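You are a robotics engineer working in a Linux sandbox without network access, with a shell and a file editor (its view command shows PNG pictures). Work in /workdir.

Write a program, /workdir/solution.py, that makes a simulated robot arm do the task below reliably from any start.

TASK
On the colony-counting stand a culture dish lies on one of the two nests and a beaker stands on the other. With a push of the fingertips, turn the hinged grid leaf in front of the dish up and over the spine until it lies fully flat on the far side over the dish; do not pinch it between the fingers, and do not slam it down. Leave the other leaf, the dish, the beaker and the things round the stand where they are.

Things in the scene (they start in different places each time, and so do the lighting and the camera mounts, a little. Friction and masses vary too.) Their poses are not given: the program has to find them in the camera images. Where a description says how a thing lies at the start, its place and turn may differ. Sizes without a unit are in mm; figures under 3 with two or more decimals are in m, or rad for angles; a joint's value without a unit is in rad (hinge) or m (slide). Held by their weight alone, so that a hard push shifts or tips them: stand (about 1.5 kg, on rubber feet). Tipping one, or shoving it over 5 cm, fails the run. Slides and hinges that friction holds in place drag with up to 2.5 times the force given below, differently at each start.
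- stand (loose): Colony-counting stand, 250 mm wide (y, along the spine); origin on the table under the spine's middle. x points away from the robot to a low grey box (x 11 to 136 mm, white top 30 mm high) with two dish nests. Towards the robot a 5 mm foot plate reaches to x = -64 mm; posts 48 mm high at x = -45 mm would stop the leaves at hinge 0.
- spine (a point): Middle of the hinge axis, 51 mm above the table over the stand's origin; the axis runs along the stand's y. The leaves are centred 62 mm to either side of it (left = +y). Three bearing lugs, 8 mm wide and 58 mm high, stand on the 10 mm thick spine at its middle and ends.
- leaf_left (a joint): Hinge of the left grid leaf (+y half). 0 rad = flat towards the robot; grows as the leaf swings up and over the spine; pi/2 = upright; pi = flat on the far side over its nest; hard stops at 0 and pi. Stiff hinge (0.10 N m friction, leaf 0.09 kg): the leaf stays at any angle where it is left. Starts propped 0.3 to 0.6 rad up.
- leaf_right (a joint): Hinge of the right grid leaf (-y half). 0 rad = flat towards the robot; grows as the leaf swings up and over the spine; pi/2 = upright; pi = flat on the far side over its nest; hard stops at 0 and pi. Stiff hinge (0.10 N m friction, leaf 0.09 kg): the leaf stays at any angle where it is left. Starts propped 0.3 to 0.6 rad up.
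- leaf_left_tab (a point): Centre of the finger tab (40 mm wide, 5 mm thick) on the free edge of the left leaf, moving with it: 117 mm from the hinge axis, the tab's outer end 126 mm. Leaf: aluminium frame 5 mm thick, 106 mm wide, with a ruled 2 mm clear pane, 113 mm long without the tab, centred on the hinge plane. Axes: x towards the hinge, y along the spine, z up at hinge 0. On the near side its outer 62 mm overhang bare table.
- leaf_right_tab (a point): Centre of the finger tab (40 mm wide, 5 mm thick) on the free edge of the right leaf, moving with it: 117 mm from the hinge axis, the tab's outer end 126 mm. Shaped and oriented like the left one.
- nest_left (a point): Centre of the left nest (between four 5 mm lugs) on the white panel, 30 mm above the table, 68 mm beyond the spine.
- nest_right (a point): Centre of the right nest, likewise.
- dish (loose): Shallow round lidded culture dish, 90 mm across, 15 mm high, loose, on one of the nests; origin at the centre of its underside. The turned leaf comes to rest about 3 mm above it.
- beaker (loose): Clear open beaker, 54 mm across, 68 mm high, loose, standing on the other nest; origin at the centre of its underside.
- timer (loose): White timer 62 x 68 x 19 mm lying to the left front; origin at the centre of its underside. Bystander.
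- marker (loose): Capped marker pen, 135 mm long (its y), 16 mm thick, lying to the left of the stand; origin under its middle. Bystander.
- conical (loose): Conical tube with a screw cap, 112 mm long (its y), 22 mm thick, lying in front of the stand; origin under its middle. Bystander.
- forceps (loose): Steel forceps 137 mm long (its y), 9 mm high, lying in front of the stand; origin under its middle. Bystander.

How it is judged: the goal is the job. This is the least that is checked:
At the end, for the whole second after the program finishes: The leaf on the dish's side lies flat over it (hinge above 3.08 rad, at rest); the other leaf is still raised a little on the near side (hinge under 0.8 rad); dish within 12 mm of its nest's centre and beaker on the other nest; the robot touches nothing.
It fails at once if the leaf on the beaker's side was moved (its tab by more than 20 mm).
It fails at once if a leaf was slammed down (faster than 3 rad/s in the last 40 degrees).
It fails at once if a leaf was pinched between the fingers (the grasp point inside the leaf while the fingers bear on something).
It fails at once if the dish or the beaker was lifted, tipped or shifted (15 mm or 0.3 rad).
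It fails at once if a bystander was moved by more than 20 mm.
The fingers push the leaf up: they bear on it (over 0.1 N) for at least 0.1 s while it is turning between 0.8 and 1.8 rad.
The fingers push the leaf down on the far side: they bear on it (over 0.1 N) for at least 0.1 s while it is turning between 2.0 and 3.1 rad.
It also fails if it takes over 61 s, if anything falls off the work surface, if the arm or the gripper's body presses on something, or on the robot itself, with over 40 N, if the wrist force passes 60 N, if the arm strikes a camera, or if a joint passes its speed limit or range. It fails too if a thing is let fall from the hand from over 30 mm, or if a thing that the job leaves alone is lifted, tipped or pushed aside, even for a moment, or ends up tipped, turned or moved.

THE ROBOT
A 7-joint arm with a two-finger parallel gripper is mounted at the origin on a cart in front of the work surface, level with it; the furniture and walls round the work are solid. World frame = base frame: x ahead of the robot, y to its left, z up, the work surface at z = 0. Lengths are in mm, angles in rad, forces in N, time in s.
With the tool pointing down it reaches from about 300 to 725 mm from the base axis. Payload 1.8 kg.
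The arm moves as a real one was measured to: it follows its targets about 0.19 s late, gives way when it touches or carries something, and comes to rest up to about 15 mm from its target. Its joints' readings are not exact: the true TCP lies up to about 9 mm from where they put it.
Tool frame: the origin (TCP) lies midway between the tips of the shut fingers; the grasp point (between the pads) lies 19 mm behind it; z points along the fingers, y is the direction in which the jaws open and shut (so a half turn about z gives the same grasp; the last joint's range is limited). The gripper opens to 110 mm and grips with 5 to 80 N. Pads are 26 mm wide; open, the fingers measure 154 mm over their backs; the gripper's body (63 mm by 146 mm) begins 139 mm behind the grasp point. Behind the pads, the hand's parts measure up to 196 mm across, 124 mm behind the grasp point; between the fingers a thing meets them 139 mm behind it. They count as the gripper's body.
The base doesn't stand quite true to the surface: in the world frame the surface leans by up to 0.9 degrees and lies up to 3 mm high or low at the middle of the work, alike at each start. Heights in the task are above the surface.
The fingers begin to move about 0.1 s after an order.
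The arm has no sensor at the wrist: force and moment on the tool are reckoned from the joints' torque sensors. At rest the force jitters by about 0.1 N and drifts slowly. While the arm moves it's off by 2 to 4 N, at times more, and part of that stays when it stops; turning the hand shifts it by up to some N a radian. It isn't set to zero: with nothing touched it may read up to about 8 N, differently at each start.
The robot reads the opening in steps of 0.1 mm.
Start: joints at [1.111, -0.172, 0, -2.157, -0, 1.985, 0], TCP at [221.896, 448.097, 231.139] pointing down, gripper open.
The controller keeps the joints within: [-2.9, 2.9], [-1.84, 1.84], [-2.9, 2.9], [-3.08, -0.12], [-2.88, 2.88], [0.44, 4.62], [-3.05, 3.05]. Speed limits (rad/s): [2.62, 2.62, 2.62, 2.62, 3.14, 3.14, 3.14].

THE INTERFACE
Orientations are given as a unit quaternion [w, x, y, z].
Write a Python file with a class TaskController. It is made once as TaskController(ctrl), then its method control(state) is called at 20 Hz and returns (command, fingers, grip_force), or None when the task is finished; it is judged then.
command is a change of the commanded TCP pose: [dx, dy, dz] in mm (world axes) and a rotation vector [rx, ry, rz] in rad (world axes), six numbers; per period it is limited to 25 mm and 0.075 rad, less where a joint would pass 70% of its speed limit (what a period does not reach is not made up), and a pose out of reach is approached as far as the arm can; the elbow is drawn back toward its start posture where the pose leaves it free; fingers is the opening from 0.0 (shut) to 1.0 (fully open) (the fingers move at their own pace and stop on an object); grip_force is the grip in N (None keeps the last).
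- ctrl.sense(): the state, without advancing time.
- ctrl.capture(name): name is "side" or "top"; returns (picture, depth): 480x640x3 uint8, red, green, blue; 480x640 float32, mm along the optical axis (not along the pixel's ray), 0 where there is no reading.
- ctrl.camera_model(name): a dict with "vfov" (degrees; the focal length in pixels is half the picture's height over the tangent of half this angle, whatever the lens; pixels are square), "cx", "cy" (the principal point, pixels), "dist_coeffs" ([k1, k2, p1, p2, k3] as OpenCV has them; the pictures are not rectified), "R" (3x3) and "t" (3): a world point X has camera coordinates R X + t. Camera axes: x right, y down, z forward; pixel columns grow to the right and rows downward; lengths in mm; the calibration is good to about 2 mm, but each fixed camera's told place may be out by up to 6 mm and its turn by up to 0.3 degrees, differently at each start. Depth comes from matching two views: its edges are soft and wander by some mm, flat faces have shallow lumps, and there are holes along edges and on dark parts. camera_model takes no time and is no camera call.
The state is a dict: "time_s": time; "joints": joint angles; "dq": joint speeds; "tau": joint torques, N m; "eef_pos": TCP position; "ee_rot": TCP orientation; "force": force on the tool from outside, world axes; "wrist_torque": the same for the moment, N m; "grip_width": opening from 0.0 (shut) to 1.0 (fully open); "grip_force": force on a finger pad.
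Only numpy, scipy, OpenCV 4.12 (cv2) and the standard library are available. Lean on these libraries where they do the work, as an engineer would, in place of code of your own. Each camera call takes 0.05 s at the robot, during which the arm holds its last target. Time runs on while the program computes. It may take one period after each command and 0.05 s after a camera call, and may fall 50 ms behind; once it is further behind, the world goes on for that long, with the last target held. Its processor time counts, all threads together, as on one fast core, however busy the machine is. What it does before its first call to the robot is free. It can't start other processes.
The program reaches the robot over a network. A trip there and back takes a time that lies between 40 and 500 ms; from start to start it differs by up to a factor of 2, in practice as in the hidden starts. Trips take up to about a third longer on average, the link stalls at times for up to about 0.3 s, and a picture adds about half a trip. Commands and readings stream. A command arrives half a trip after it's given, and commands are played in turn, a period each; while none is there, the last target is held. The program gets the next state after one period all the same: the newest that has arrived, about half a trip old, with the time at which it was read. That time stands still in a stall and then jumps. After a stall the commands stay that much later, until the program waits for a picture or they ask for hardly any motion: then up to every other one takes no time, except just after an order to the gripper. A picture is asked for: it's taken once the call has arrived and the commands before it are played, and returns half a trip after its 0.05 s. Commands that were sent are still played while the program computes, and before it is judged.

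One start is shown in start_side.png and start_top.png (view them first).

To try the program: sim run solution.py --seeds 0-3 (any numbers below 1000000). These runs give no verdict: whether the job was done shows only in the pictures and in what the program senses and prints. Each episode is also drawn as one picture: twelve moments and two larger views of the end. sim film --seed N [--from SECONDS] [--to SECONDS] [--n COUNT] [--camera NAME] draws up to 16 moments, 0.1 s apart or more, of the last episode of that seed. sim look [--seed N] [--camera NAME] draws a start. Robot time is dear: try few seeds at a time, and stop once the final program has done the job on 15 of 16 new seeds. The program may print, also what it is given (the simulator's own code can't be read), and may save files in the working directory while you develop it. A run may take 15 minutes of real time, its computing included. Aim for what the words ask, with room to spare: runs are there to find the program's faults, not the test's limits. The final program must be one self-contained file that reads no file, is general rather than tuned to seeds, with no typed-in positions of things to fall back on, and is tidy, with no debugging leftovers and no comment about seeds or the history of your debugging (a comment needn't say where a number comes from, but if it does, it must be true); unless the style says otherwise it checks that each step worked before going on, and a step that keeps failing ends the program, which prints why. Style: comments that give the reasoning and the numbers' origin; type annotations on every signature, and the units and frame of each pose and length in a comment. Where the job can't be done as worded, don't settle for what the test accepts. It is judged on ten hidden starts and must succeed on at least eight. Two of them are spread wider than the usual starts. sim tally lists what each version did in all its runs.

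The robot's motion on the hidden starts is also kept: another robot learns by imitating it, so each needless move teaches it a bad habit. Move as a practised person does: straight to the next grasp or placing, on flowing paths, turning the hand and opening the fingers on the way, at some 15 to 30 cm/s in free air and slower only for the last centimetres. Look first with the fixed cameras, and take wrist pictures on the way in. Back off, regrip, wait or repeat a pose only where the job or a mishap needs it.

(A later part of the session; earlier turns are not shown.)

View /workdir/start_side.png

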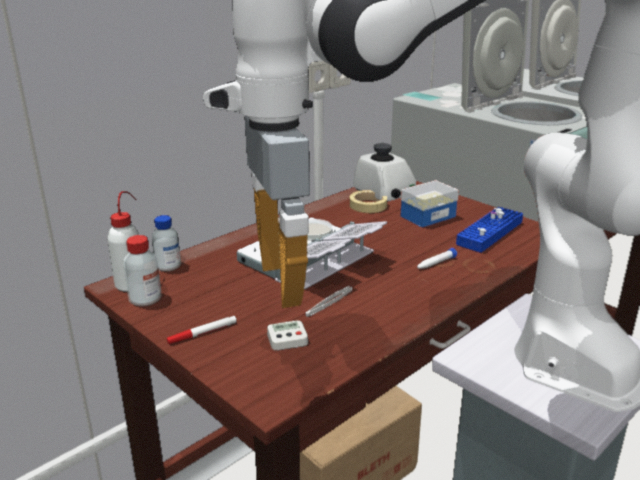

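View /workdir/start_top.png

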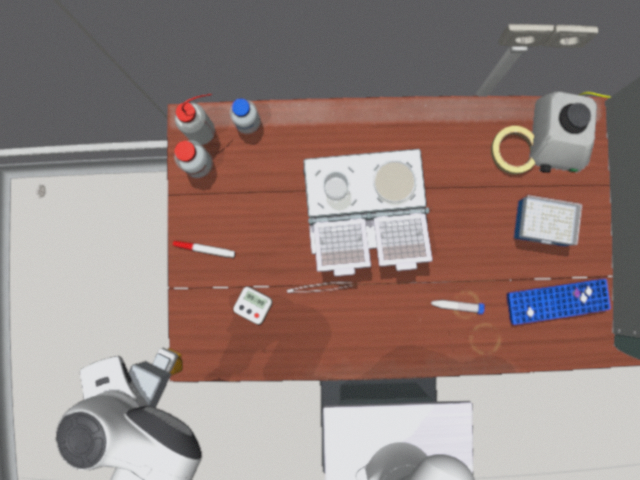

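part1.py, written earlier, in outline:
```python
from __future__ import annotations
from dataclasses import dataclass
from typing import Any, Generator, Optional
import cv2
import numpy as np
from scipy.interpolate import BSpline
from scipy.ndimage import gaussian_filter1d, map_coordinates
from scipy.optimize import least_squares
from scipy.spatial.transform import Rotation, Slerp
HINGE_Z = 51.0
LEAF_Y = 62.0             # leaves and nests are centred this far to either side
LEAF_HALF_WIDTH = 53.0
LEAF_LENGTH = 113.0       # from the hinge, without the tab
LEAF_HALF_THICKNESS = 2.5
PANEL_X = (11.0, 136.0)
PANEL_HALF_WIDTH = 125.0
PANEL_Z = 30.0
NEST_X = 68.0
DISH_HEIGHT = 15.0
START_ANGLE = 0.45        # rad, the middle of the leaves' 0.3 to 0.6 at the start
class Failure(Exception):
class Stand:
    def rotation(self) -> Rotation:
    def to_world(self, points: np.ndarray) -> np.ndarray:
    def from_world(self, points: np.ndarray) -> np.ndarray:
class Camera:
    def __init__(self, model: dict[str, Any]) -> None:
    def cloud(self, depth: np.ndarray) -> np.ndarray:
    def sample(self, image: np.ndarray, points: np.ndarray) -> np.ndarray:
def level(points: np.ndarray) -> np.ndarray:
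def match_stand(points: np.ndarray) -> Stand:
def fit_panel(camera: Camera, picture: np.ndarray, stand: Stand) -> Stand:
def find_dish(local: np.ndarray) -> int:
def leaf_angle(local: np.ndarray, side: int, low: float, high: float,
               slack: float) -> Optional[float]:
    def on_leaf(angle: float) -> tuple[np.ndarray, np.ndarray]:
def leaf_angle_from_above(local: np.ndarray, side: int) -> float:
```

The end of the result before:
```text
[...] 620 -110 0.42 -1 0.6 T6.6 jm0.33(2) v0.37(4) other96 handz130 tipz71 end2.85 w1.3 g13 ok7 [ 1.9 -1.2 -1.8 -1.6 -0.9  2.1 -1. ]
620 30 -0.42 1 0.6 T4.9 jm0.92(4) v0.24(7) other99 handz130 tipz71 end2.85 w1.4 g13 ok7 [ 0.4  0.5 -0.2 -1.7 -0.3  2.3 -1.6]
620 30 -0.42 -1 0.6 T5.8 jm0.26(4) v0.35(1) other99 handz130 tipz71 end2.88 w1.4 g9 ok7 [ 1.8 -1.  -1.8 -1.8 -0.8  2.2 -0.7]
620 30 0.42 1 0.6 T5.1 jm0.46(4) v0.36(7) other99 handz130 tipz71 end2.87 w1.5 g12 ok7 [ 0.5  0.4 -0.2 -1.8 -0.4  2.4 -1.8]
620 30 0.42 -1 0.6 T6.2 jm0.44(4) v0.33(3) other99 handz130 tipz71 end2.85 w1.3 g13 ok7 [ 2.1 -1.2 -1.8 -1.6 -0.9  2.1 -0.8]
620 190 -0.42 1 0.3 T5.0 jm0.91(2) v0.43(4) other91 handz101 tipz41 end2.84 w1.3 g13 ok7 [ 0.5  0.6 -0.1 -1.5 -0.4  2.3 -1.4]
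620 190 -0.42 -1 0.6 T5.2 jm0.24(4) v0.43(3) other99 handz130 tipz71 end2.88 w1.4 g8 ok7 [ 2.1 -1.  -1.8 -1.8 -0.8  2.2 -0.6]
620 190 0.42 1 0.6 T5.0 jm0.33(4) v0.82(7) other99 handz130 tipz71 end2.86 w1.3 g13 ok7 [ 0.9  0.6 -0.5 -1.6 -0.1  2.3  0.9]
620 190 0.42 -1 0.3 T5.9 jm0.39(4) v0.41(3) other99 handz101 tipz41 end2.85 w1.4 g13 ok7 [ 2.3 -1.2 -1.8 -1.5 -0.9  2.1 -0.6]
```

```bash
cd /workdir; cat > part3.py <<'E'


# ---------------------------------------------------------------------------------- acting

Command = tuple[list[float], float, Optional[float]]
Steps = Generator[Command, None, None]

class TaskController:
    def __init__(self, ctrl: Any) -> None:
        self.ctrl = ctrl
        self.top = Camera(ctrl.camera_model("top"))
        self.side = Camera(ctrl.camera_model("side"))
        self.state = ctrl.sense()
        self.point = np.array(self.state["eef_pos"], float)
        self.turn = Rotation.from_quat(self.state["ee_rot"], scalar_first=True)
        self.steps = self.run()
        self.log=[];self.pics=[];self.tag=0

    def control(self, state):
        self.state = state
        c=next(self.steps, None)
        self.log.append((state,self.point.copy(),self.turn.as_quat(),self.tag))
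        if c is None:
            import pickle
            pickle.dump((self.log,self.pics,self.st.origin,self.st.yaw,self.st.side,self.ctrl.camera_model('side')),open(f'/workdir/logs/l{int(self.st.origin[0])}_{int(self.st.origin[1])}.pkl','wb'))
        return c

    def order(self, point, turn):
        change = [*(point - self.point), *(turn * self.turn.inv()).as_rotvec()]
        self.point, self.turn = point, turn
        return change, 0.0, 20.0

    def run(self):
        stand, angle = survey(self.top, *self.ctrl.capture("top"))
        self.st=stand;print(stand,angle)
        path = plan_stroke(stand, angle, self.point, self.turn)
        for p, t in zip(path.points, path.turns):
            yield self.order(p, t)
        self.tag=1
        self.pics.append(self.ctrl.capture('side'))
        for _ in range(10): yield self.order(self.point,self.turn)
        f0=self.state['force'][2];self.tag=2
        while self.point[2]>35 and self.state['force'][2]-f0<9:
            yield self.order(self.point-UP*1.0,self.turn)
        self.tag=3
        for _ in range(12): yield self.order(self.point,self.turn)
        self.tag=4
        for _ in range(16): yield self.order(self.point+UP*5,self.turn)
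        for _ in range(8): yield self.order(self.point,self.turn)
        self.pics.append(self.ctrl.capture('side'))
E
mkdir -p logs; cat part1.py part2.py part3.py > dev.py; sim run dev.py --seeds 1 --film;  sim run dev.py --seeds 5 --film; ls pics logs
```

```text
seed 1: ran (13.66 s, 0.13 s of it while the program computed)
  peaks (forces smoothed over 0.04 s; joint_speed as a share of its limit): {'wrist_N': 15.93, 'joint_speed': 0.41}
  printed:
    Stand(origin=array([566.38289631,  14.17757904,   0.        ]), yaw=np.float64(0.2681907845570707), side=-1) 0.4385000981986848
seed 1 drawn, picture: /workdir/pics/film_7_1.png
1 run
seed 5: ran (12.42 s, 0.06 s of it while the program computed)
  peaks (forces smoothed over 0.04 s; joint_speed as a share of its limit): {'wrist_N': 10.35, 'joint_speed': 0.26}
  printed:
    Stand(origin=array([551.99406797, 158.75272505,   0.        ]), yaw=np.float64(-0.13256986235446985), side=1) 0.6529892429547505
seed 5 drawn, picture: /workdir/pics/film_8_5.png
1 run
logs:
l551_158.pkl
l566_14.pkl

pics:
film_7_1.png
film_8_5.png
```

View /workdir/pics/film_7_1.png

View /workdir/pics/film_8_5.png

```bash
cd /workdir; cat > lg.py <<'E'
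import sys,pickle
from part1 import *
np.set_printoptions(suppress=True,linewidth=200,precision=1)
for f in sys.argv[1:]:
    log,pics,o,yaw,side,cm=pickle.load(open(f,'rb'));st=Stand(o,yaw,side)
    C=np.array([l[1] for l in log])
    for i,(s,p,q,tag) in enumerate(log):
        if i%3 and tag in(0,4) or i%2 and tag in (1,2,3): continue
        j0=max(0,i-25);seg=C[j0:i+1]
        if len(seg)>1:
            u=np.linspace(0,len(seg)-1,400);D=np.array([np.interp(u,np.arange(len(seg)),a) for a in seg.T]).T
            k=np.argmin(np.linalg.norm(D-s['eef_pos'],axis=1));e=s['eef_pos']-D[k];lag=(i-j0-u[k])*.05
            re=(Rotation.from_quat(s['ee_rot'],scalar_first=True)*Rotation.from_quat(log[j0+int(round(u[k]))][2]).inv()).magnitude()
            print(i,tag,f"{s['time_s']:.2f}",st.from_world(p),st.from_world(s['eef_pos']),'e',e,f'lag{lag:.2f} r{re:.3f}','F',s['force'],s['joints'])
E
python3 lg.py logs/l566_14.pkl logs/l551_158.pkl
```

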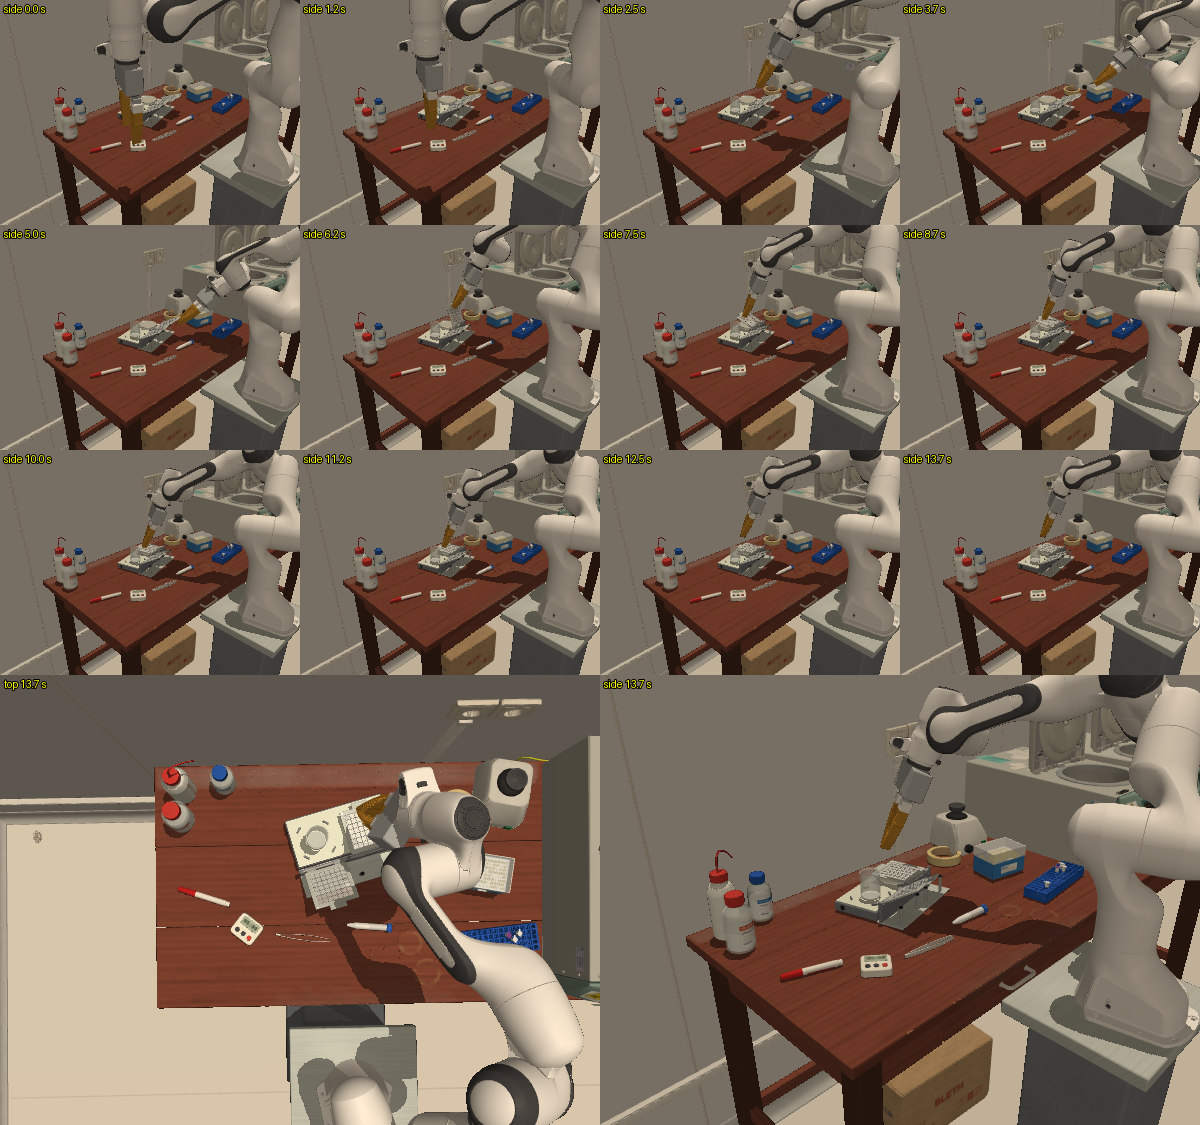

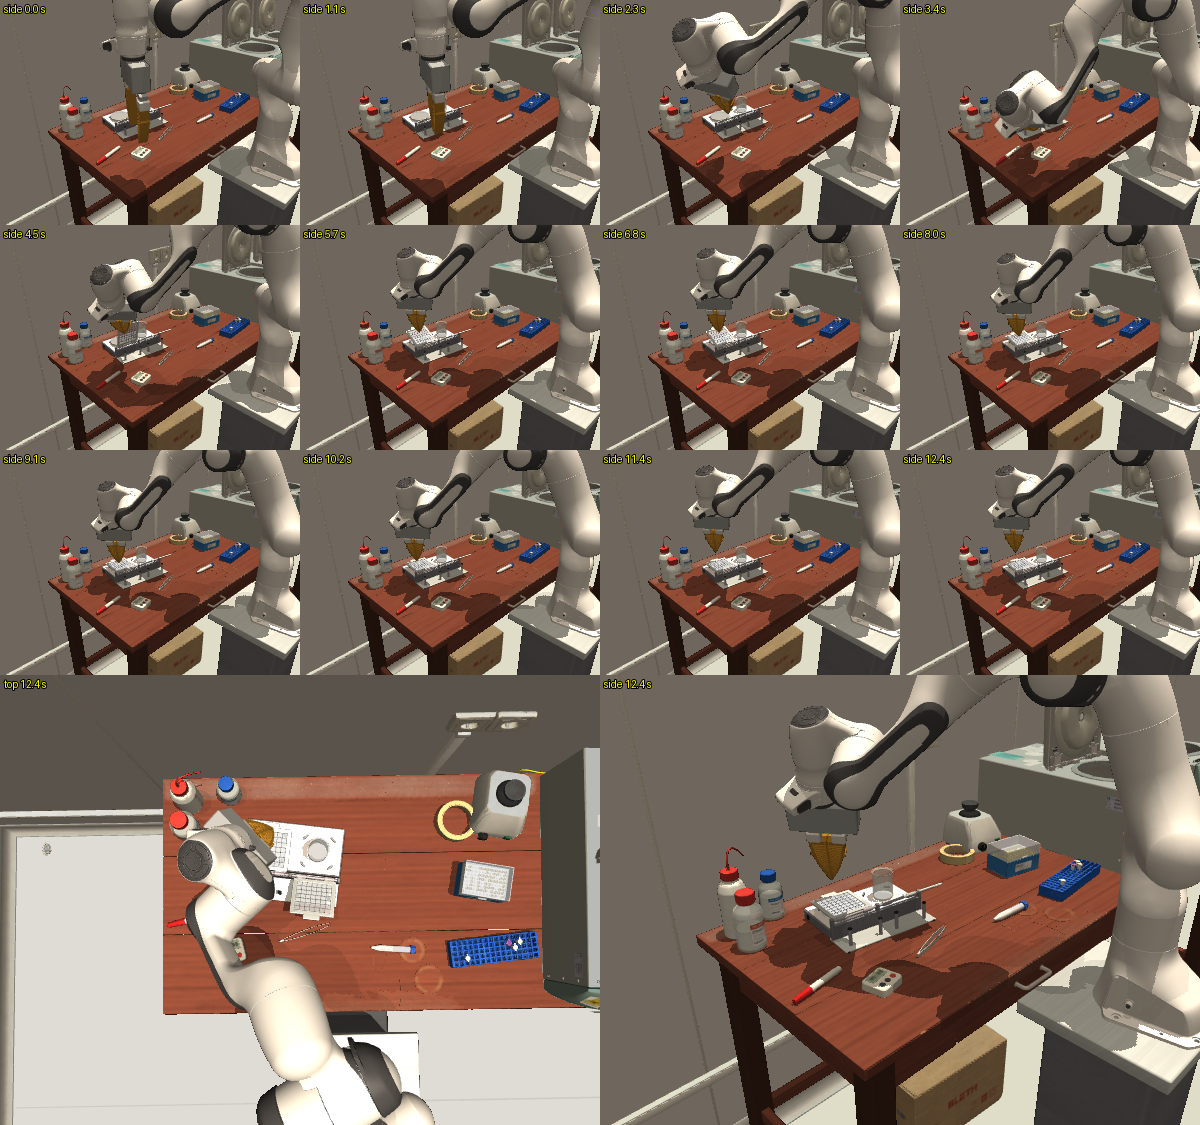

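```text
3 0 0.56 [-207.7  491.8  231.8] [-216.6  510.   232. ] e [-3.4  3.8  0. ] lag0.15 r0.005 F [-0.2 -3.3 -0.9] [ 1.1 -0.2 -0.  -2.2 -0.   2.  -0. ]
6 0 0.66 [-201.   478.2  231.7] [-216.6  510.   232. ] e [-3.3  3.8  0. ] lag0.30 r0.005 F [-0.  -3.5 -1.1] [ 1.1 -0.2 -0.  -2.2 -0.   2.  -0. ]
9 0 0.82 [-186.9  447.6  231.4] [-216.2  509.6  232. ] e [-2.8  3.5  0. ] lag0.45 r0.005 F [-0.8 -2.4 -1.2] [ 1.1 -0.2 -0.  -2.2 -0.   2.   0. ]
12 0 0.94 [-170.7  409.5  231.1] [-212.9  506.   231.8] e [ 1.3  1.  -0.1] lag0.60 r0.009 F [-1.8  0.1 -0.7] [ 1.1 -0.2 -0.  -2.2  0.   2.  -0. ]
15 0 1.14 [-155.8  370.3  230.7] [-202.2  489.7  230.9] e [ 3.   2.7 -0.8] lag0.56 r0.024 F [-0.3 -1.3 -0.7] [ 1.1 -0.2 -0.  -2.2  0.   2.  -0. ]
18 0 1.26 [-142.4  330.5  230.3] [-192.3  475.1  230.6] e [ 5.   4.3 -1.1] lag0.57 r0.027 F [-0.6 -0.7 -1. ] [ 1.1 -0.2 -0.1 -2.2 -0.   2.  -0.1]
21 0 1.46 [-130.8  290.2  229.7] [-166.9  430.4  230.2] e [ 9.1  7.2 -1. ] lag0.51 r0.033 F [-1.5 -1.1 -1.7] [ 1.  -0.3 -0.1 -2.3 -0.   2.1 -0.1]
24 0 1.61 [-121.2  249.3  229.1] [-148.2  387.3  230.6] e [10.8  7.1 -0.2] lag0.50 r0.036 F [ 0.3 -1.9 -1.6] [ 1.  -0.4 -0.2 -2.4 -0.   2.1 -0.2]
27 0 1.75 [-114.   207.9  228.2] [-134.5  346.5  230.8] e [10.2  7.   0.4] lag0.49 r0.040 F [-0.8 -3.2 -1.8] [ 0.9 -0.4 -0.2 -2.5 -0.   2.2 -0.3]
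30 0 1.88 [-109.3  166.2  227.1] [-124.4  309.   230.4] e [9.4 6.  0.5] lag0.51 r0.045 F [ 0.3 -2.7 -0.7] [ 0.9 -0.5 -0.3 -2.5 -0.1  2.2 -0.4]
33 0 2.02 [-107.4  124.3  225.6] [-116.   271.4  229.6] e [8.8 4.6 0.1] lag0.52 r0.051 F [-1.  -2.2 -2.5] [ 0.8 -0.6 -0.3 -2.6 -0.1  2.3 -0.5]
36 0 2.20 [-108.5   82.4  223.6] [-107.4  218.9  228. ] e [ 7.5  3.2 -0.4] lag0.49 r0.041 F [ 0.2 -3.7 -2.6] [ 0.8 -0.6 -0.4 -2.7 -0.1  2.3 -0.6]
39 0 2.33 [-112.9   40.7  220.8] [-103.8  179.7  226.5] e [ 6.2  2.7 -1. ] lag0.49 r0.046 F [-0.2 -3.3 -2.4] [ 0.7 -0.7 -0.5 -2.7 -0.1  2.4 -0.7]
42 0 2.50 [-120.5   -0.4  216.8] [-102.9  130.3  223.9] e [ 4.3  1.7 -1.9] lag0.47 r0.061 F [-1.6 -2.9 -3.1] [ 0.7 -0.7 -0.6 -2.7 -0.1  2.4 -0.9]
45 0 2.66 [-131.1  -40.6  210.8] [-106.2   84.8  220.5] e [ 2.1  0.9 -3.3] lag0.46 r0.061 F [-0.9 -4.4 -2.9] [ 0.6 -0.8 -0.7 -2.7 -0.1  2.4 -1. ]
48 0 2.76 [-143.4  -79.6  201.4] [-110.4   58.7  217. ] e [ 0.2  0.4 -5.1] lag0.51 r0.059 F [-0.6 -3.7 -2.7] [ 0.6 -0.8 -0.8 -2.7 -0.   2.4 -1.1]
51 0 2.95 [-154.2 -115.3  185.3] [-117.5    8.1  211.5] e [ 1.2  0.8 -6.2] lag0.48 r0.037 F [-2.1 -3.6 -2. ] [ 0.6 -0.8 -0.9 -2.7 -0.   2.4 -1.3]
54 0 3.09 [-159.7 -137.9  164.6] [-124.9  -28.9  207.5] e [ 2.7  0.4 -5.4] lag0.49 r0.036 F [-1.3 -2.8 -4.5] [ 0.6 -0.8 -1.  -2.6  0.   2.4 -1.4]
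57 0 3.26 [-160.2 -148.1  140.6] [-140.3  -70.9  201. ] e [ 0.4  0.4 -2.7] lag0.48 r0.028 F [-0.7 -3.9 -3.1] [ 0.6 -0.8 -1.2 -2.6  0.1  2.3 -1.5]
60 0 3.41 [-155.2 -147.4  110.5] [-153.9 -107.6  189.2] e [-1.8  0.1 -0. ] lag0.48 r0.027 F [-1.2 -4.5 -2. ] [ 0.6 -0.8 -1.3 -2.5  0.1  2.3 -1.6]
63 0 3.55 [-146.5 -140.2   83.9] [-161.4 -134.2  171.5] e [-2.3 -1.5  1.3] lag0.49 r0.029 F [-0.1 -4.2 -3.5] [ 0.7 -0.8 -1.4 -2.5  0.1  2.3 -1.7]
66 0 3.67 [-136.1 -131.4   67. ] [-164.4 -145.   153. ] e [-3.6 -1.6  0.2] lag0.52 r0.020 F [-2.2 -5.2 -3.4] [ 0.7 -0.8 -1.5 -2.4  0.1  2.3 -1.8]
69 0 3.85 [-125.2 -122.3   59. ] [-163.9 -147.   122.1] e [-6.4  0.3 -0.7] lag0.51 r0.014 F [-1.2 -5.4 -2.4] [ 0.8 -0.8 -1.7 -2.4  0.1  2.3 -1.8]
72 0 4.01 [-115.1 -113.8   55.7] [-157.6 -143.9   91.6] e [-6.8 -2.4 -2.5] lag0.51 r0.029 F [-2.3 -4.9 -4. ] [ 0.9 -0.8 -1.8 -2.4  0.1  2.4 -1.8]
75 0 4.14 [-104.9 -105.2   55.7] [-148.4 -136.7   73.2] e [-5.4 -1.1 -3.4] lag0.55 r0.034 F [-1.6 -4.5 -4. ] [ 1.  -0.8 -1.8 -2.4  0.1  2.4 -1.9]
78 0 4.29 [ -99.3 -101.3   63. ] [-136.3 -126.2   61.7] e [-4.1  1.3 -2.1] lag0.55 r0.035 F [-2.4 -3.7 -3.5] [ 1.  -0.8 -1.8 -2.4  0.1  2.5 -1.9]
81 0 4.44 [ -96.3 -101.    76.2] [-125.  -116.7   57.3] e [-3.5  2.2 -0.4] lag0.55 r0.033 F [-1.7 -5.9 -4.5] [ 1.1 -0.8 -1.8 -2.4  0.1  2.5 -1.9]
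84 0 4.61 [ -91.6 -101.    90. ] [-113.7 -107.8   56.3] e [-3.   2.2  1. ] lag0.55 r0.033 F [-2.2 -5.1 -2.7] [ 1.1 -0.8 -1.9 -2.5  0.1  2.5 -1.9]
87 0 4.74 [ -83.3 -101.   105.6] [-107.1 -101.8   57.7] e [-3.6  1.9  1.7] lag0.59 r0.034 F [-1.1 -4.2 -5. ] [ 1.1 -0.8 -1.8 -2.5  0.1  2.5 -1.9]
90 0 4.90 [ -70.3 -101.   121.5] [-100.2  -99.2   66.6] e [-2.1  1.4  0.4] lag0.56 r0.030 F [-4.4 -5.8 -3.9] [ 1.1 -0.8 -1.8 -2.5  0.1  2.5 -1.9]
93 0 5.04 [ -54.  -100.2  134.7] [ -94.6 -100.6   77.2] e [ 1.1  0.8 -0.5] lag0.58 r0.024 F [-3.4 -3.2 -4.9] [ 1.1 -0.8 -1.8 -2.5  0.2  2.5 -1.8]
96 0 5.19 [-35.6 -96.5 144. ] [ -86.1 -100.7   91.6] e [ 3.7  1.3 -1.7] lag0.57 r0.021 F [-3.  -4.6 -5.1] [ 1.1 -0.8 -1.8 -2.5  0.2  2.5 -1.8]
99 0 5.35 [-16.2 -90.5 149.2] [ -74.5 -101.2  109.6] e [ 3.7  0.8 -3. ] lag0.54 r0.022 F [-2.8 -5.9 -5.6] [ 1.1 -0.8 -1.7 -2.4  0.2  2.5 -1.8]
102 0 5.51 [  3.4 -83.2 150.5] [ -60.1 -101.7  127.5] e [ 1.7 -0.5 -1.7] lag0.52 r0.028 F [-3.5 -5.3 -5. ] [ 1.1 -0.7 -1.7 -2.4  0.2  2.5 -1.7]
105 0 5.63 [ 22.8 -75.7 147.9] [ -45.3 -100.1  138.1] e [ 1.2 -0.9 -1. ] lag0.54 r0.026 F [-3.9 -6.8 -3.7] [ 1.2 -0.7 -1.6 -2.4  0.2  2.5 -1.7]
108 0 5.78 [ 41.6 -69.  141.5] [-25.8 -94.  146.4] e [ 0.3 -0.1 -0.6] lag0.53 r0.034 F [-2.8 -6.7 -3.8] [ 1.2 -0.6 -1.6 -2.3  0.2  2.5 -1.6]
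111 0 5.94 [ 59.1 -64.1 131.1] [ -1.4 -80.1 151.9] e [-2.9  3.7  1.4] lag0.47 r0.084 F [-2.8 -5.8 -2.2] [ 1.3 -0.5 -1.7 -2.3  0.2  2.5 -1.5]
114 0 6.09 [ 74.5 -62.2 117. ] [ 18.1 -70.2 149.2] e [-3.8  5.7  0.7] lag0.47 r0.073 F [-1.9 -4.7 -2.4] [ 1.5 -0.5 -1.7 -2.2  0.1  2.5 -1.4]
117 0 6.25 [ 86.6 -62.   99.9] [ 37.1 -63.7 144.7] e [-3.   5.8  1.9] lag0.48 r0.032 F [-2.7 -4.2 -1.5] [ 1.7 -0.4 -1.8 -2.1  0.1  2.4 -1.3]
120 0 6.41 [ 93.1 -62.   87.1] [ 53.2 -61.4 138.9] e [-0.5  4.3  3.4] lag0.51 r0.026 F [-2.1 -4.  -0.7] [ 1.8 -0.4 -1.9 -2.1 -0.   2.4 -1.2]
124 1 7.08 [ 94.2 -62.   84.5] [ 86.1 -61.   87.7] e [-5.4 -0.5 -2.8] lag0.25 r0.013 F [-0.8 -5.5 -1.4] [ 2.  -0.6 -2.1 -2.  -0.3  2.4 -1. ]
126 1 7.17 [ 94.2 -62.   84.5] [ 86.9 -61.2  86.6] e [-5.3 -0.6 -2.4] lag0.33 r0.011 F [-1.9 -5.  -1.4] [ 2.  -0.6 -2.1 -1.9 -0.3  2.4 -1. ]
128 1 7.21 [ 94.2 -62.   84.5] [ 87.1 -61.2  86.5] e [-5.1 -0.6 -2.4] lag0.43 r0.010 F [-2.2 -5.3 -1. ] [ 2.  -0.6 -2.1 -1.9 -0.3  2.4 -1. ]
130 1 7.36 [ 94.2 -62.   84.5] [ 87.8 -61.3  86.9] e [-4.4 -0.5 -2. ] lag0.53 r0.010 F [-2.2 -5.1 -0.9] [ 2.  -0.6 -2.1 -1.9 -0.3  2.4 -1. ]
132 1 7.47 [ 94.2 -62.   84.5] [ 88.  -62.2  86.8] e [-4.1 -1.3 -1.9] lag0.63 r0.013 F [-3.  -4.3 -1.1] [ 2.  -0.6 -2.1 -1.9 -0.3  2.4 -1. ]
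134 2 7.55 [ 94.2 -62.   82.5] [ 88.3 -62.6  86.6] e [-3.8 -1.7 -1.9] lag0.72 r0.015 F [-3.1 -3.9 -0.8] [ 2.  -0.7 -2.1 -1.9 -0.3  2.4 -1. ]
136 2 7.66 [ 94.2 -62.   80.5] [ 88.7 -62.6  86.1] e [-3.6 -1.6 -1.8] lag0.81 r0.018 F [-2.5 -4.3 -0.9] [ 2.  -0.7 -2.1 -1.9 -0.3  2.4 -1. ]
138 2 7.78 [ 94.2 -62.   78.5] [ 89.4 -62.6  85.4] e [-3.3 -1.6 -1.8] lag0.90 r0.021 F [-1.6 -4.1 -0.1] [ 2.  -0.7 -2.1 -1.9 -0.3  2.4 -0.9]
140 2 7.84 [ 94.2 -62.   76.5] [ 89.9 -62.6  85.2] e [-3.  -1.5 -1.5] lag0.99 r0.022 F [-1.8 -4.  -0.4] [ 2.  -0.7 -2.1 -1.9 -0.3  2.4 -0.9]
142 2 7.95 [ 94.2 -62.   74.5] [ 90.5 -62.7  84.9] e [-2.6 -1.5 -1.4] lag1.07 r0.023 F [-1.4 -4.9  0. ] [ 2.  -0.7 -2.1 -1.9 -0.4  2.4 -0.9]
144 2 8.05 [ 94.2 -62.   72.5] [ 90.7 -62.7  83.9] e [-2.8 -1.5 -1.4] lag1.14 r0.023 F [-1.2 -4.5  0.5] [ 2.  -0.7 -2.1 -1.9 -0.4  2.4 -0.9]
146 2 8.16 [ 94.2 -62.   70.5] [ 91.1 -62.8  82.4] e [-2.8 -1.6  0. ] lag0.60 r0.023 F [-0.1 -3.5  0.7] [ 2.  -0.7 -2.1 -1.9 -0.4  2.4 -0.9]
148 2 8.27 [ 94.2 -62.   68.5] [ 91.5 -62.8  80.6] e [-2.4 -1.5 -0. ] lag0.60 r0.022 F [-1.3 -3.6  0.2] [ 2.  -0.7 -2.1 -1.9 -0.4  2.4 -0.9]
150 2 8.37 [ 94.2 -62.   66.5] [ 91.7 -62.9  78.7] e [-2.2 -1.5 -0. ] lag0.61 r0.022 F [-1.2 -4.6  0.9] [ 2.  -0.7 -2.1 -1.9 -0.4  2.4 -0.9]
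152 2 8.46 [ 94.2 -62.   64.5] [ 91.7 -63.   76.8] e [-2.1 -1.6  0. ] lag0.62 r0.022 F [-1.3 -3.8  0. ] [ 2.  -0.7 -2.1 -1.9 -0.4  2.4 -0.9]
154 2 8.57 [ 94.2 -62.   62.5] [ 91.7 -63.1  74.6] e [-2.2 -1.7 -0. ] lag0.61 r0.021 F [-1.1 -4.   0.3] [ 2.  -0.7 -2.1 -1.9 -0.4  2.4 -0.9]
156 2 8.68 [ 94.2 -62.   60.5] [ 91.6 -63.2  72.4] e [-2.2 -1.8  0. ] lag0.60 r0.021 F [-1.2 -4.1  0.3] [ 2.  -0.7 -2.  -1.9 -0.5  2.4 -0.9]
158 2 8.74 [ 94.2 -62.   58.5] [ 91.5 -63.2  71.1] e [-2.3 -1.9 -0. ] lag0.63 r0.022 F [-0.6 -3.6 -0. ] [ 2.  -0.7 -2.  -1.9 -0.5  2.4 -0.9]
160 2 8.85 [ 94.2 -62.   56.5] [ 91.4 -63.2  68.9] e [-2.4 -1.9  0. ] lag0.62 r0.022 F [-1.  -3.3  0.6] [ 2.  -0.7 -2.  -1.9 -0.5  2.4 -0.9]
162 2 8.97 [ 94.2 -62.   54.5] [ 91.2 -63.2  66.6] e [-2.6 -2.   0. ] lag0.60 r0.022 F [-1.3 -3.5 -0.4] [ 2.  -0.8 -2.  -1.9 -0.5  2.4 -0.9]
164 2 9.07 [ 94.2 -62.   52.5] [ 91.  -63.2  64.4] e [-2.7 -2.   0. ] lag0.60 r0.022 F [-0.3 -4.2 -0.6] [ 2.  -0.8 -2.  -1.9 -0.5  2.4 -0.9]
166 2 9.18 [ 94.2 -62.   50.5] [ 90.9 -63.2  62.4] e [-2.9 -2.1  0. ] lag0.60 r0.023 F [-0.  -4.8  0.2] [ 2.  -0.8 -2.  -1.9 -0.5  2.4 -0.9]
168 2 9.28 [ 94.2 -62.   48.5] [ 90.7 -63.2  60.4] e [-3.1 -2.1  0. ] lag0.60 r0.023 F [-0.7 -3.4 -0.8] [ 2.  -0.8 -2.  -1.9 -0.5  2.4 -0.9]
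170 2 9.37 [ 94.2 -62.   46.5] [ 90.5 -63.2  58.6] e [-3.2 -2.2 -0. ] lag0.60 r0.023 F [-0.4 -3.5  0.1] [ 2.  -0.8 -2.  -1.9 -0.5  2.4 -0.8]
172 2 9.45 [ 94.2 -62.   44.5] [ 90.4 -63.2  56.9] e [-3.4 -2.2  0. ] lag0.62 r0.024 F [-0.1 -4.1 -0.2] [ 2.  -0.8 -2.  -1.9 -0.5  2.4 -0.8]
174 2 9.57 [ 94.2 -62.   42.5] [ 90.2 -63.2  54.5] e [-3.6 -2.2  0. ] lag0.60 r0.024 F [ 0.3 -3.3  1.1] [ 2.  -0.8 -2.  -1.9 -0.5  2.4 -0.8]
176 2 9.68 [ 94.2 -62.   40.5] [ 90.9 -63.3  54. ] e [-2.9 -2.1 -0. ] lag0.68 r0.023 F [-1.4 -3.5  3.4] [ 2.  -0.8 -2.  -1.9 -0.5  2.4 -0.8]
178 2 9.77 [ 94.2 -62.   38.5] [ 91.  -63.4  53.8] e [-2.7 -2.2 -0. ] lag0.77 r0.022 F [-2.9 -3.4  4.9] [ 2.  -0.8 -2.  -1.9 -0.5  2.4 -0.8]
180 2 9.81 [ 94.2 -62.   36.5] [ 91.1 -63.4  53.7] e [-2.6 -2.2  0. ] lag0.86 r0.022 F [-3.6 -3.6  5.4] [ 2.  -0.8 -2.  -1.9 -0.5  2.4 -0.8]
182 2 9.96 [ 94.2 -62.   34.5] [ 91.3 -63.5  53.4] e [-2.4 -2.2  0. ] lag0.94 r0.022 F [-5.1 -4.   6.9] [ 2.  -0.8 -2.  -1.9 -0.6  2.4 -0.8]
184 3 10.07 [ 94.2 -62.   34.5] [ 91.5 -63.5  53.1] e [-2.3 -2.2  0. ] lag1.03 r0.022 F [-5.6 -4.1  8.6] [ 2.  -0.8 -2.  -1.9 -0.6  2.4 -0.8]
186 3 10.18 [ 94.2 -62.   34.5] [ 91.6 -63.6  52.9] e [-2.1 -2.3 -0. ] lag1.12 r0.023 F [-6.1 -4.2 10.2] [ 2.  -0.8 -2.  -1.9 -0.6  2.4 -0.8]
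188 3 10.27 [ 94.2 -62.   34.5] [ 91.7 -63.7  52.8] e [-2.  -2.3  0. ] lag1.21 r0.023 F [-6.9 -4.4 11. ] [ 2.  -0.8 -2.  -1.9 -0.6  2.4 -0.8]
190 3 10.37 [ 94.2 -62.   34.5] [ 91.9 -63.7  52.6] e [-1.8 -2.3  1.1] lag1.25 r0.023 F [-7.7 -4.4 12.6] [ 2.  -0.8 -2.  -1.9 -0.6  2.4 -0.8]
192 3 10.46 [ 94.2 -62.   34.5] [ 92.  -63.8  52.6] e [-1.7 -2.3  3.1] lag1.25 r0.022 F [-7.9 -4.2 13.1] [ 2.  -0.8 -2.  -1.9 -0.6  2.4 -0.8]
194 3 10.54 [ 94.2 -62.   34.5] [ 92.2 -63.8  52.6] e [-1.5 -2.3  5.1] lag1.25 r0.022 F [-8.2 -4.  12.9] [ 2.  -0.8 -2.  -1.9 -0.6  2.4 -0.8]
195 4 10.57 [ 94.2 -62.   39.5] [ 92.2 -63.8  52.6] e [-1.4 -2.3  6.1] lag1.25 r0.022 F [-8.1 -4.1 13. ] [ 2.  -0.8 -2.  -1.9 -0.6  2.4 -0.8]
198 4 10.75 [ 94.2 -62.   54.5] [ 92.5 -63.9  52.6] e [-1.1 -2.3 -0. ] lag0.02 r0.022 F [-8.2 -4.3 12.9] [ 2.  -0.8 -2.  -1.9 -0.6  2.4 -0.8]
201 4 10.88 [ 94.2 -62.   69.5] [ 92.7 -64.   52.6] e [-0.9 -2.3  0. ] lag0.17 r0.021 F [-8.1 -4.1 12.9] [ 2.  -0.8 -2.  -1.9 -0.6  2.4 -0.8]
204 4 11.07 [ 94.2 -62.   84.5] [ 92.9 -63.9  53.4] e [-0.7 -2.2 -0.1] lag0.31 r0.021 F [-4.6 -4.   6.5] [ 2.  -0.8 -2.  -1.9 -0.6  2.4 -0.8]
207 4 11.22 [ 94.2 -62.   99.5] [ 94.2 -63.7  55.8] e [ 0.4 -1.7 -0.1] lag0.44 r0.020 F [-1.  -4.9 -2.6] [ 2.  -0.8 -2.  -1.9 -0.6  2.4 -0.8]
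210 4 11.35 [ 94.2 -62.  114.5] [ 95.2 -62.5  61.4] e [ 1.1 -0.2 -0.1] lag0.53 r0.019 F [-0.1 -4.2 -4.1] [ 2.  -0.8 -2.  -1.9 -0.6  2.4 -0.8]
213 4 11.52 [ 94.2 -62.  114.5] [ 97.3 -61.5  75.9] e [ 2.8  1.3 -0. ] lag0.54 r0.020 F [-0.1 -4.1 -3. ] [ 1.9 -0.8 -2.  -1.9 -0.6  2.4 -0.8]
216 4 11.66 [ 94.2 -62.  114.5] [ 99.5 -62.   90.1] e [5.1 1.4 0.1] lag0.55 r0.024 F [-0.9 -4.8 -3.1] [ 1.9 -0.8 -1.9 -1.9 -0.6  2.4 -0.8]
219 4 11.80 [ 94.2 -62.  114.5] [100.9 -62.9 103.6] e [ 6.7  0.9 -0.1] lag0.56 r0.026 F [-1.8 -4.5 -3.4] [ 1.9 -0.8 -1.9 -1.9 -0.6  2.3 -0.8]
3 0 0.62 [-354.8  239.4  232.8] [-365.1  243.6  231.9] e [-2.2  1.3 -0.2] lag0.15 r0.009 F [ 0.  -2.7 -0.7] [ 1.1 -0.2 -0.  -2.2  0.   2.  -0. ]
6 0 0.77 [-334.   231.   234.5] [-365.   243.6  232. ] e [-2.2  1.3 -0.2] lag0.30 r0.009 F [-0.2 -2.5 -1. ] [ 1.1 -0.2 -0.  -2.2 -0.   2.  -0. ]
9 0 0.93 [-306.9  219.9  236.4] [-364.7  243.5  232. ] e [-1.9  1.1 -0.2] lag0.45 r0.009 F [-0.4 -3.  -1. ] [ 1.1 -0.2 -0.  -2.2  0.   2.  -0. ]
12 0 1.06 [-282.2  209.8  237.8] [-361.8  242.5  231.9] e [ 0.2  0.2 -0.3] lag0.58 r0.005 F [-1.3 -3.1 -0.8] [ 1.1 -0.2 -0.  -2.2 -0.   2.  -0. ]
15 0 1.21 [-258.9  200.2  238.2] [-348.9  233.9  232.9] e [-1.4 -2.6 -0.5] lag0.54 r0.011 F [-0.2 -3.2 -1.4] [ 1.1 -0.2 -0.  -2.1 -0.   1.9 -0.1]
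18 0 1.36 [-236.4  190.8  236.9] [-325.   220.8  236. ] e [-3.1 -5.1  0.7] lag0.54 r0.013 F [-1.  -4.2 -1.7] [ 1.1 -0.1 -0.  -2.1 -0.1  1.9 -0.2]
21 0 1.52 [-214.3  181.3  232.5] [-296.7  209.5  238.1] e [-2.9 -5.   1. ] lag0.53 r0.014 F [ 0.2 -2.7 -0.9] [ 1.1 -0.1 -0.  -2.  -0.1  1.8 -0.3]
24 0 1.65 [-193.6  172.1  221.9] [-275.   201.9  237.6] e [-2.1 -4.1 -0.4] lag0.54 r0.017 F [-1.5 -2.6 -2. ] [ 1.1 -0.  -0.  -1.9 -0.2  1.8 -0.3]
27 0 1.80 [-177.   163.9  202.9] [-251.8  193.9  235.4] e [-1.6 -2.7 -2.6] lag0.55 r0.018 F [-1.4 -1.1 -1.9] [ 1.1  0.  -0.  -1.9 -0.3  1.7 -0.4]
30 0 1.98 [-164.8  156.9  176.9] [-224.6  184.2  230.5] e [-1.5 -0.8 -4.3] lag0.51 r0.037 F [-2.1 -2.6 -2.4] [ 1.1  0.1 -0.  -1.9 -0.4  1.7 -0.5]
33 0 2.11 [-154.8  149.9  143.2] [-204.5  176.5  223.6] e [-1.9  0.6 -4. ] lag0.52 r0.053 F [-3.5 -1.7 -2. ] [ 1.1  0.1 -0.  -1.9 -0.4  1.7 -0.6]
36 0 2.22 [-146.3  142.9  113.2] [-189.6  169.5  216.1] e [-1.1  0.  -1.2] lag0.56 r0.046 F [-1.6 -0.7 -1.3] [ 1.1  0.2 -0.  -1.9 -0.5  1.7 -0.7]
39 0 2.39 [-136.4  134.6   92.9] [-173.3  159.   197.1] e [-0.5 -2.8  1. ] lag0.56 r0.041 F [-2.3 -3.  -1.2] [ 1.1  0.2 -0.  -1.9 -0.6  1.7 -0.7]
42 0 2.50 [-125.3  125.3   82.1] [-164.9  155.1  179.1] e [ 0.2 -2.3  0.8] lag0.61 r0.038 F [-2.1 -1.5  0.4] [ 1.1  0.2 -0.  -1.9 -0.6  1.7 -0.7]
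45 0 2.69 [-115.2  116.8   77.6] [-156.6  146.9  139.7] e [-2.9 -2.  -0.4] lag0.59 r0.030 F [-3.3 -2.5 -3.2] [ 1.1  0.3 -0.  -2.  -0.7  1.8 -0.7]
48 0 2.85 [-104.9  108.2   76.4] [-149.4  139.9  110.9] e [-4.1 -1.9 -0.5] lag0.59 r0.028 F [-3.9 -1.7 -3.9] [ 1.1  0.3 -0.  -2.  -0.8  1.9 -0.7]
51 0 3.02 [-96.4 102.   80.4] [-137.7  129.6   89.3] e [-3.8 -2.7 -0.8] lag0.57 r0.027 F [-3.6 -3.1 -3.8] [ 1.1  0.4 -0.1 -2.1 -0.8  1.9 -0.7]
54 0 3.12 [-90.6 101.   92.3] [-128.7  122.7   82.1] e [-3.2 -2.7 -0.4] lag0.61 r0.025 F [-4.2 -2.5 -3.7] [ 1.1  0.4 -0.1 -2.1 -0.9  1.9 -0.7]
57 0 3.27 [-83.9 101.  104.5] [-117.1  114.6   78.7] e [-2.  -2.2  1. ] lag0.60 r0.023 F [-5.3 -2.7 -4.2] [ 1.1  0.4 -0.1 -2.1 -0.9  2.  -0.7]
60 0 3.48 [-73.9 101.  117.7] [-102.7  105.    77.2] e [-0.8 -0.7  0.5] lag0.56 r0.025 F [-2.9 -3.  -6.1] [ 1.1  0.4 -0.1 -2.1 -0.9  2.  -0.7]
63 0 3.61 [-59.2 100.6 131. ] [-95.1  99.9  79.6] e [ 0.8 -2.1 -1.1] lag0.60 r0.031 F [-3.6 -3.2 -4.5] [ 1.1  0.4 -0.1 -2.1 -0.9  2.  -0.7]
66 0 3.75 [-41.4  98.  141.5] [-90.   99.1  87.1] e [ 2.1 -2.3 -1.2] lag0.65 r0.029 F [-4.8 -4.1 -5.2] [ 1.1  0.3 -0.2 -2.1 -0.9  2.  -0.8]
69 0 3.91 [-22.3  92.5 148. ] [-85.  100.6  98.2] e [ 2.  -0.6 -0.9] lag0.66 r0.020 F [-5.5 -3.8 -6.4] [ 1.1  0.3 -0.2 -2.1 -0.9  2.  -0.8]
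72 0 4.07 [ -2.7  85.6 150.5] [-76.9 100.4 110.3] e [ 1.8 -0.9 -1.4] lag0.67 r0.014 F [-6.8 -2.1 -6.9] [ 1.1  0.3 -0.2 -2.1 -0.9  2.  -0.8]
75 0 4.19 [ 16.7  78.1 149.1] [-64.  100.2 122.1] e [ 2.5 -1.1 -2.7] lag0.67 r0.009 F [-7.6 -2.6 -6.5] [ 1.1  0.3 -0.2 -2.1 -0.9  2.  -0.9]
78 0 4.33 [ 35.7  71.  143.9] [-46.   99.7 133.4] e [ 2.5  0.  -4.5] lag0.66 r0.008 F [-6.3 -0.7 -3.6] [ 1.   0.3 -0.2 -2.1 -0.9  2.  -0.9]
81 0 4.53 [ 53.7  65.4 134.8] [-19.4  92.8 143.8] e [ 1.1  0.8 -4.6] lag0.59 r0.010 F [-5.5 -2.5 -3.3] [ 1.   0.2 -0.2 -2.1 -0.8  2.1 -1.1]
84 0 4.63 [ 69.8  62.5 121.9] [ -4.9  86.1 146.6] e [ 0.  -0.3 -3.7] lag0.62 r0.021 F [-5.2 -2.  -2.3] [ 0.9  0.2 -0.2 -2.1 -0.7  2.2 -1.1]
87 0 4.77 [ 83.   62.  105.7] [ 11.7  77.1 147.1] e [-1.5 -2.3 -2.6] lag0.63 r0.013 F [-5.3 -2.7 -2.6] [ 0.9  0.2 -0.2 -2.  -0.7  2.2 -1.3]
90 0 4.94 [91.6 62.  90.1] [ 30.1  65.4 145. ] e [-3.2 -6.5 -0.1] lag0.63 r0.019 F [-5.7 -2.4 -0.5] [ 0.8  0.2 -0.2 -2.  -0.6  2.3 -1.4]
93 0 5.12 [94.2 62.  84.5] [ 48.7  56.  138.1] e [-3.2 -9.9  1.5] lag0.63 r0.020 F [-4.7 -3.  -0.6] [ 0.7  0.2 -0.2 -2.  -0.5  2.3 -1.5]
94 1 5.17 [94.2 62.  84.5] [ 54.   54.3 134.8] e [ -3.  -10.4   1.4] lag0.63 r0.016 F [-4.8 -3.7  0.5] [ 0.7  0.2 -0.2 -2.  -0.4  2.3 -1.5]
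96 1 5.77 [94.2 62.  84.5] [91.5 53.6 88.7] e [-1.7 -8.3 -0.3] lag0.28 r0.024 F [-2.7 -5.7  0.8] [ 0.7  0.4 -0.2 -1.9 -0.4  2.4 -1.6]
98 1 5.88 [94.2 62.  84.5] [91.7 53.7 88.5] e [-1.6 -8.2 -0.3] lag0.38 r0.024 F [-3.4 -6.1  1. ] [ 0.7  0.4 -0.2 -1.9 -0.4  2.4 -1.6]
100 1 5.97 [94.2 62.  84.5] [91.7 53.7 88.5] e [-1.6 -8.2 -0.3] lag0.48 r0.024 F [-3.2 -5.9  0.9] [ 0.7  0.4 -0.2 -1.9 -0.4  2.4 -1.6]
102 1 6.06 [94.2 62.  84.5] [91.7 53.7 88.5] e [-1.6 -8.2 -0.3] lag0.58 r0.024 F [-3.1 -5.8  0.9] [ 0.7  0.4 -0.2 -1.9 -0.4  2.4 -1.6]
104 2 6.14 [94.2 62.  83.5] [91.7 53.7 88.5] e [-1.7 -8.2 -0.2] lag0.68 r0.024 F [-3.2 -5.9  1.2] [ 0.7  0.4 -0.2 -1.9 -0.4  2.4 -1.6]
106 2 6.21 [94.2 62.  81.5] [91.7 53.7 88.4] e [-1.7 -8.2 -0.2] lag0.78 r0.024 F [-3.5 -6.   1.2] [ 0.7  0.4 -0.2 -1.9 -0.4  2.4 -1.6]
108 2 6.38 [94.2 62.  79.5] [91.7 53.7 88.3] e [-1.7 -8.1 -0.2] lag0.87 r0.023 F [-3.4 -6.   1.2] [ 0.6  0.4 -0.2 -1.9 -0.4  2.4 -1.6]
110 2 6.45 [94.2 62.  77.5] [91.8 53.7 88.3] e [-1.7 -8.1 -0.2] lag0.97 r0.023 F [-3.3 -5.7  1.2] [ 0.6  0.4 -0.2 -1.9 -0.4  2.4 -1.6]
112 2 6.53 [94.2 62.  75.5] [91.8 53.7 88.2] e [-1.7 -8.2 -0.3] lag1.07 r0.023 F [-3.1 -5.5  1.3] [ 0.6  0.4 -0.2 -1.9 -0.4  2.4 -1.6]
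114 2 6.68 [94.2 62.  73.5] [91.7 53.7 88. ] e [-1.8 -8.2 -0.3] lag1.17 r0.022 F [-2.5 -6.   1.3] [ 0.6  0.4 -0.2 -1.9 -0.4  2.4 -1.6]
116 2 6.75 [94.2 62.  71.5] [91.7 53.7 87.9] e [-2.4 -8.1  0.9] lag1.25 r0.022 F [-2.2 -6.2  1.6] [ 0.6  0.4 -0.2 -1.9 -0.4  2.4 -1.6]
118 2 6.88 [94.2 62.  69.5] [91.6 53.6 87.4] e [-3.7 -8.   2.9] lag1.25 r0.021 F [-1.9 -5.9  1.7] [ 0.6  0.4 -0.2 -1.9 -0.4  2.4 -1.6]
120 2 6.97 [94.2 62.  67.5] [91.8 53.6 86.7] e [-3.5 -8.   2.2] lag1.25 r0.021 F [-1.6 -5.2  1.7] [ 0.6  0.4 -0.2 -1.9 -0.4  2.4 -1.6]
122 2 7.07 [94.2 62.  65.5] [92.2 53.7 85.4] e [-3.1 -8.   0.9] lag1.25 r0.020 F [-2.3 -5.5  1.2] [ 0.6  0.4 -0.2 -1.9 -0.4  2.4 -1.6]
124 2 7.18 [94.2 62.  63.5] [92.6 53.8 83.1] e [-2.7 -7.9  0. ] lag0.98 r0.019 F [-2.4 -6.3  1.2] [ 0.6  0.4 -0.2 -1.9 -0.4  2.4 -1.6]
126 2 7.26 [94.2 62.  61.5] [92.8 54.  81.6] e [-2.4 -7.8  0. ] lag1.00 r0.018 F [-2.4 -6.6  1.4] [ 0.6  0.4 -0.2 -1.9 -0.4  2.4 -1.6]
128 2 7.37 [94.2 62.  59.5] [93.1 54.2 79.3] e [-2.1 -7.6 -0. ] lag0.99 r0.017 F [-2.5 -6.   1. ] [ 0.6  0.4 -0.2 -1.9 -0.4  2.4 -1.6]
130 2 7.47 [94.2 62.  57.5] [93.3 54.4 77.2] e [-1.9 -7.4 -0. ] lag0.99 r0.016 F [-2.5 -5.5  1.3] [ 0.6  0.4 -0.2 -1.9 -0.4  2.4 -1.6]
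132 2 7.58 [94.2 62.  55.5] [93.5 54.6 75.1] e [-1.7 -7.3 -0. ] lag0.98 r0.015 F [-1.6 -5.2  1.1] [ 0.6  0.4 -0.2 -1.9 -0.4  2.4 -1.6]
134 2 7.68 [94.2 62.  53.5] [93.7 54.7 73. ] e [-1.5 -7.2 -0. ] lag0.98 r0.014 F [-2.  -5.7  1. ] [ 0.6  0.4 -0.2 -1.9 -0.4  2.4 -1.6]
136 2 7.75 [94.2 62.  51.5] [93.8 54.7 71.9] e [-1.3 -7.1  0. ] lag1.02 r0.013 F [-2.1 -5.8  1.4] [ 0.6  0.4 -0.2 -1.9 -0.4  2.4 -1.6]
138 2 7.88 [94.2 62.  49.5] [94.1 54.9 69.4] e [-1.1 -7.1  0. ] lag1.00 r0.013 F [-1.9 -5.5  0.9] [ 0.6  0.4 -0.2 -1.9 -0.4  2.4 -1.6]
140 2 7.98 [94.2 62.  47.5] [94.2 55.  67.5] e [-0.9 -7.  -0. ] lag1.00 r0.012 F [-1.8 -5.1  1.1] [ 0.6  0.4 -0.2 -1.9 -0.4  2.4 -1.6]
142 2 8.07 [94.2 62.  45.5] [94.4 55.  65.7] e [-0.8 -6.9  0. ] lag1.01 r0.011 F [-1.5 -5.   2. ] [ 0.6  0.4 -0.2 -1.9 -0.4  2.4 -1.6]
144 2 8.10 [94.2 62.  43.5] [94.4 55.  65.2] e [-0.7 -7.   0. ] lag1.08 r0.011 F [-1.6 -4.4  1.7] [ 0.6  0.4 -0.2 -1.9 -0.4  2.4 -1.6]
146 2 8.28 [94.2 62.  41.5] [94.6 55.1 61.4] e [-0.5 -6.9 -0. ] lag1.00 r0.011 F [-1.7 -5.1  1.4] [ 0.6  0.4 -0.2 -1.9 -0.4  2.4 -1.6]
148 2 8.38 [94.2 62.  39.5] [94.7 55.2 59.4] e [-0.5 -6.8  0. ] lag0.99 r0.011 F [-0.7 -5.6  1.3] [ 0.6  0.4 -0.2 -1.9 -0.4  2.4 -1.6]
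150 2 8.47 [94.2 62.  37.5] [94.8 55.3 57.7] e [-0.3 -6.7 -0. ] lag1.01 r0.010 F [-0.5 -5.1  4. ] [ 0.6  0.5 -0.2 -1.9 -0.4  2.4 -1.6]
152 2 8.57 [94.2 62.  35.5] [95.1 55.2 57.6] e [-0.  -6.8  0. ] lag1.11 r0.010 F [-1.7 -4.8  4.5] [ 0.6  0.5 -0.2 -1.9 -0.4  2.4 -1.6]
154 3 8.68 [94.2 62.  34.5] [95.  55.3 57.5] e [-0.1 -6.8 -0. ] lag1.20 r0.010 F [-1.4 -5.3  5. ] [ 0.6  0.5 -0.2 -1.9 -0.4  2.4 -1.6]
156 3 8.78 [94.2 62.  34.5] [95.  55.2 57.4] e [-0.1 -6.8  0.9] lag1.25 r0.010 F [-1.8 -5.2  6. ] [ 0.6  0.5 -0.2 -1.9 -0.4  2.4 -1.6]
158 3 8.88 [94.2 62.  34.5] [95.  55.2 57.2] e [-0.1 -6.8  2.7] lag1.25 r0.010 F [-2.2 -5.5  7.2] [ 0.6  0.5 -0.2 -1.9 -0.4  2.4 -1.6]
160 3 8.97 [94.2 62.  34.5] [95.1 55.2 57. ] e [-0.  -6.8  4.5] lag1.25 r0.010 F [-2.7 -5.7  7.9] [ 0.6  0.5 -0.2 -1.9 -0.4  2.4 -1.6]
162 3 9.07 [94.2 62.  34.5] [95.2 55.2 56.9] e [ 0.  -6.8  6.4] lag1.25 r0.011 F [-3.3 -5.4  9.1] [ 0.6  0.5 -0.2 -1.9 -0.4  2.4 -1.6]
164 3 9.15 [94.2 62.  34.5] [95.2 55.2 56.8] e [ 0.1 -6.8  8.3] lag1.25 r0.011 F [-3.5 -5.2  9.8] [ 0.6  0.5 -0.2 -1.9 -0.4  2.4 -1.6]
168 4 9.28 [94.2 62.  49.5] [95.2 55.2 56.8] e [ 0.1 -6.8  7.3] lag0.00 r0.011 F [-3.4 -5.3  9.7] [ 0.6  0.5 -0.2 -1.9 -0.4  2.4 -1.6]
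171 4 9.53 [94.2 62.  64.5] [95.2 55.2 56.8] e [ 0.1 -6.8  0.2] lag0.08 r0.011 F [-3.5 -5.4  9.9] [ 0.6  0.5 -0.2 -1.9 -0.4  2.4 -1.6]
174 4 9.68 [94.2 62.  79.5] [95.2 55.2 56.8] e [ 0.1 -6.8 -0.1] lag0.23 r0.011 F [-3.5 -5.2  9.9] [ 0.6  0.5 -0.2 -1.9 -0.4  2.4 -1.6]
177 4 9.82 [94.2 62.  94.5] [95.6 55.5 57.2] e [ 0.5 -6.6  0. ] lag0.37 r0.011 F [-4.3 -5.5  7.1] [ 0.6  0.5 -0.2 -1.9 -0.4  2.4 -1.6]
180 4 9.97 [ 94.2  62.  109.5] [96.3 56.6 58.9] e [ 1.4 -5.6  0.1] lag0.51 r0.009 F [-2.1 -5.5 -1. ] [ 0.6  0.5 -0.2 -1.9 -0.4  2.4 -1.6]
183 4 10.13 [ 94.2  62.  114.5] [98.3 61.6 64.5] e [ 4.  -0.9  0.1] lag0.60 r0.011 F [-1.6 -4.2 -3.9] [ 0.6  0.4 -0.2 -1.9 -0.4  2.4 -1.6]
186 4 10.28 [ 94.2  62.  114.5] [100.   63.8  76.9] e [5.9 1.  0.1] lag0.63 r0.016 F [-1.7 -5.2 -3.6] [ 0.6  0.4 -0.2 -1.9 -0.4  2.4 -1.6]
189 4 10.43 [ 94.2  62.  114.5] [101.1  63.8  93.8] e [7.1 0.9 0.1] lag0.61 r0.021 F [-3.4 -3.  -3.3] [ 0.6  0.4 -0.2 -1.9 -0.4  2.4 -1.6]
```

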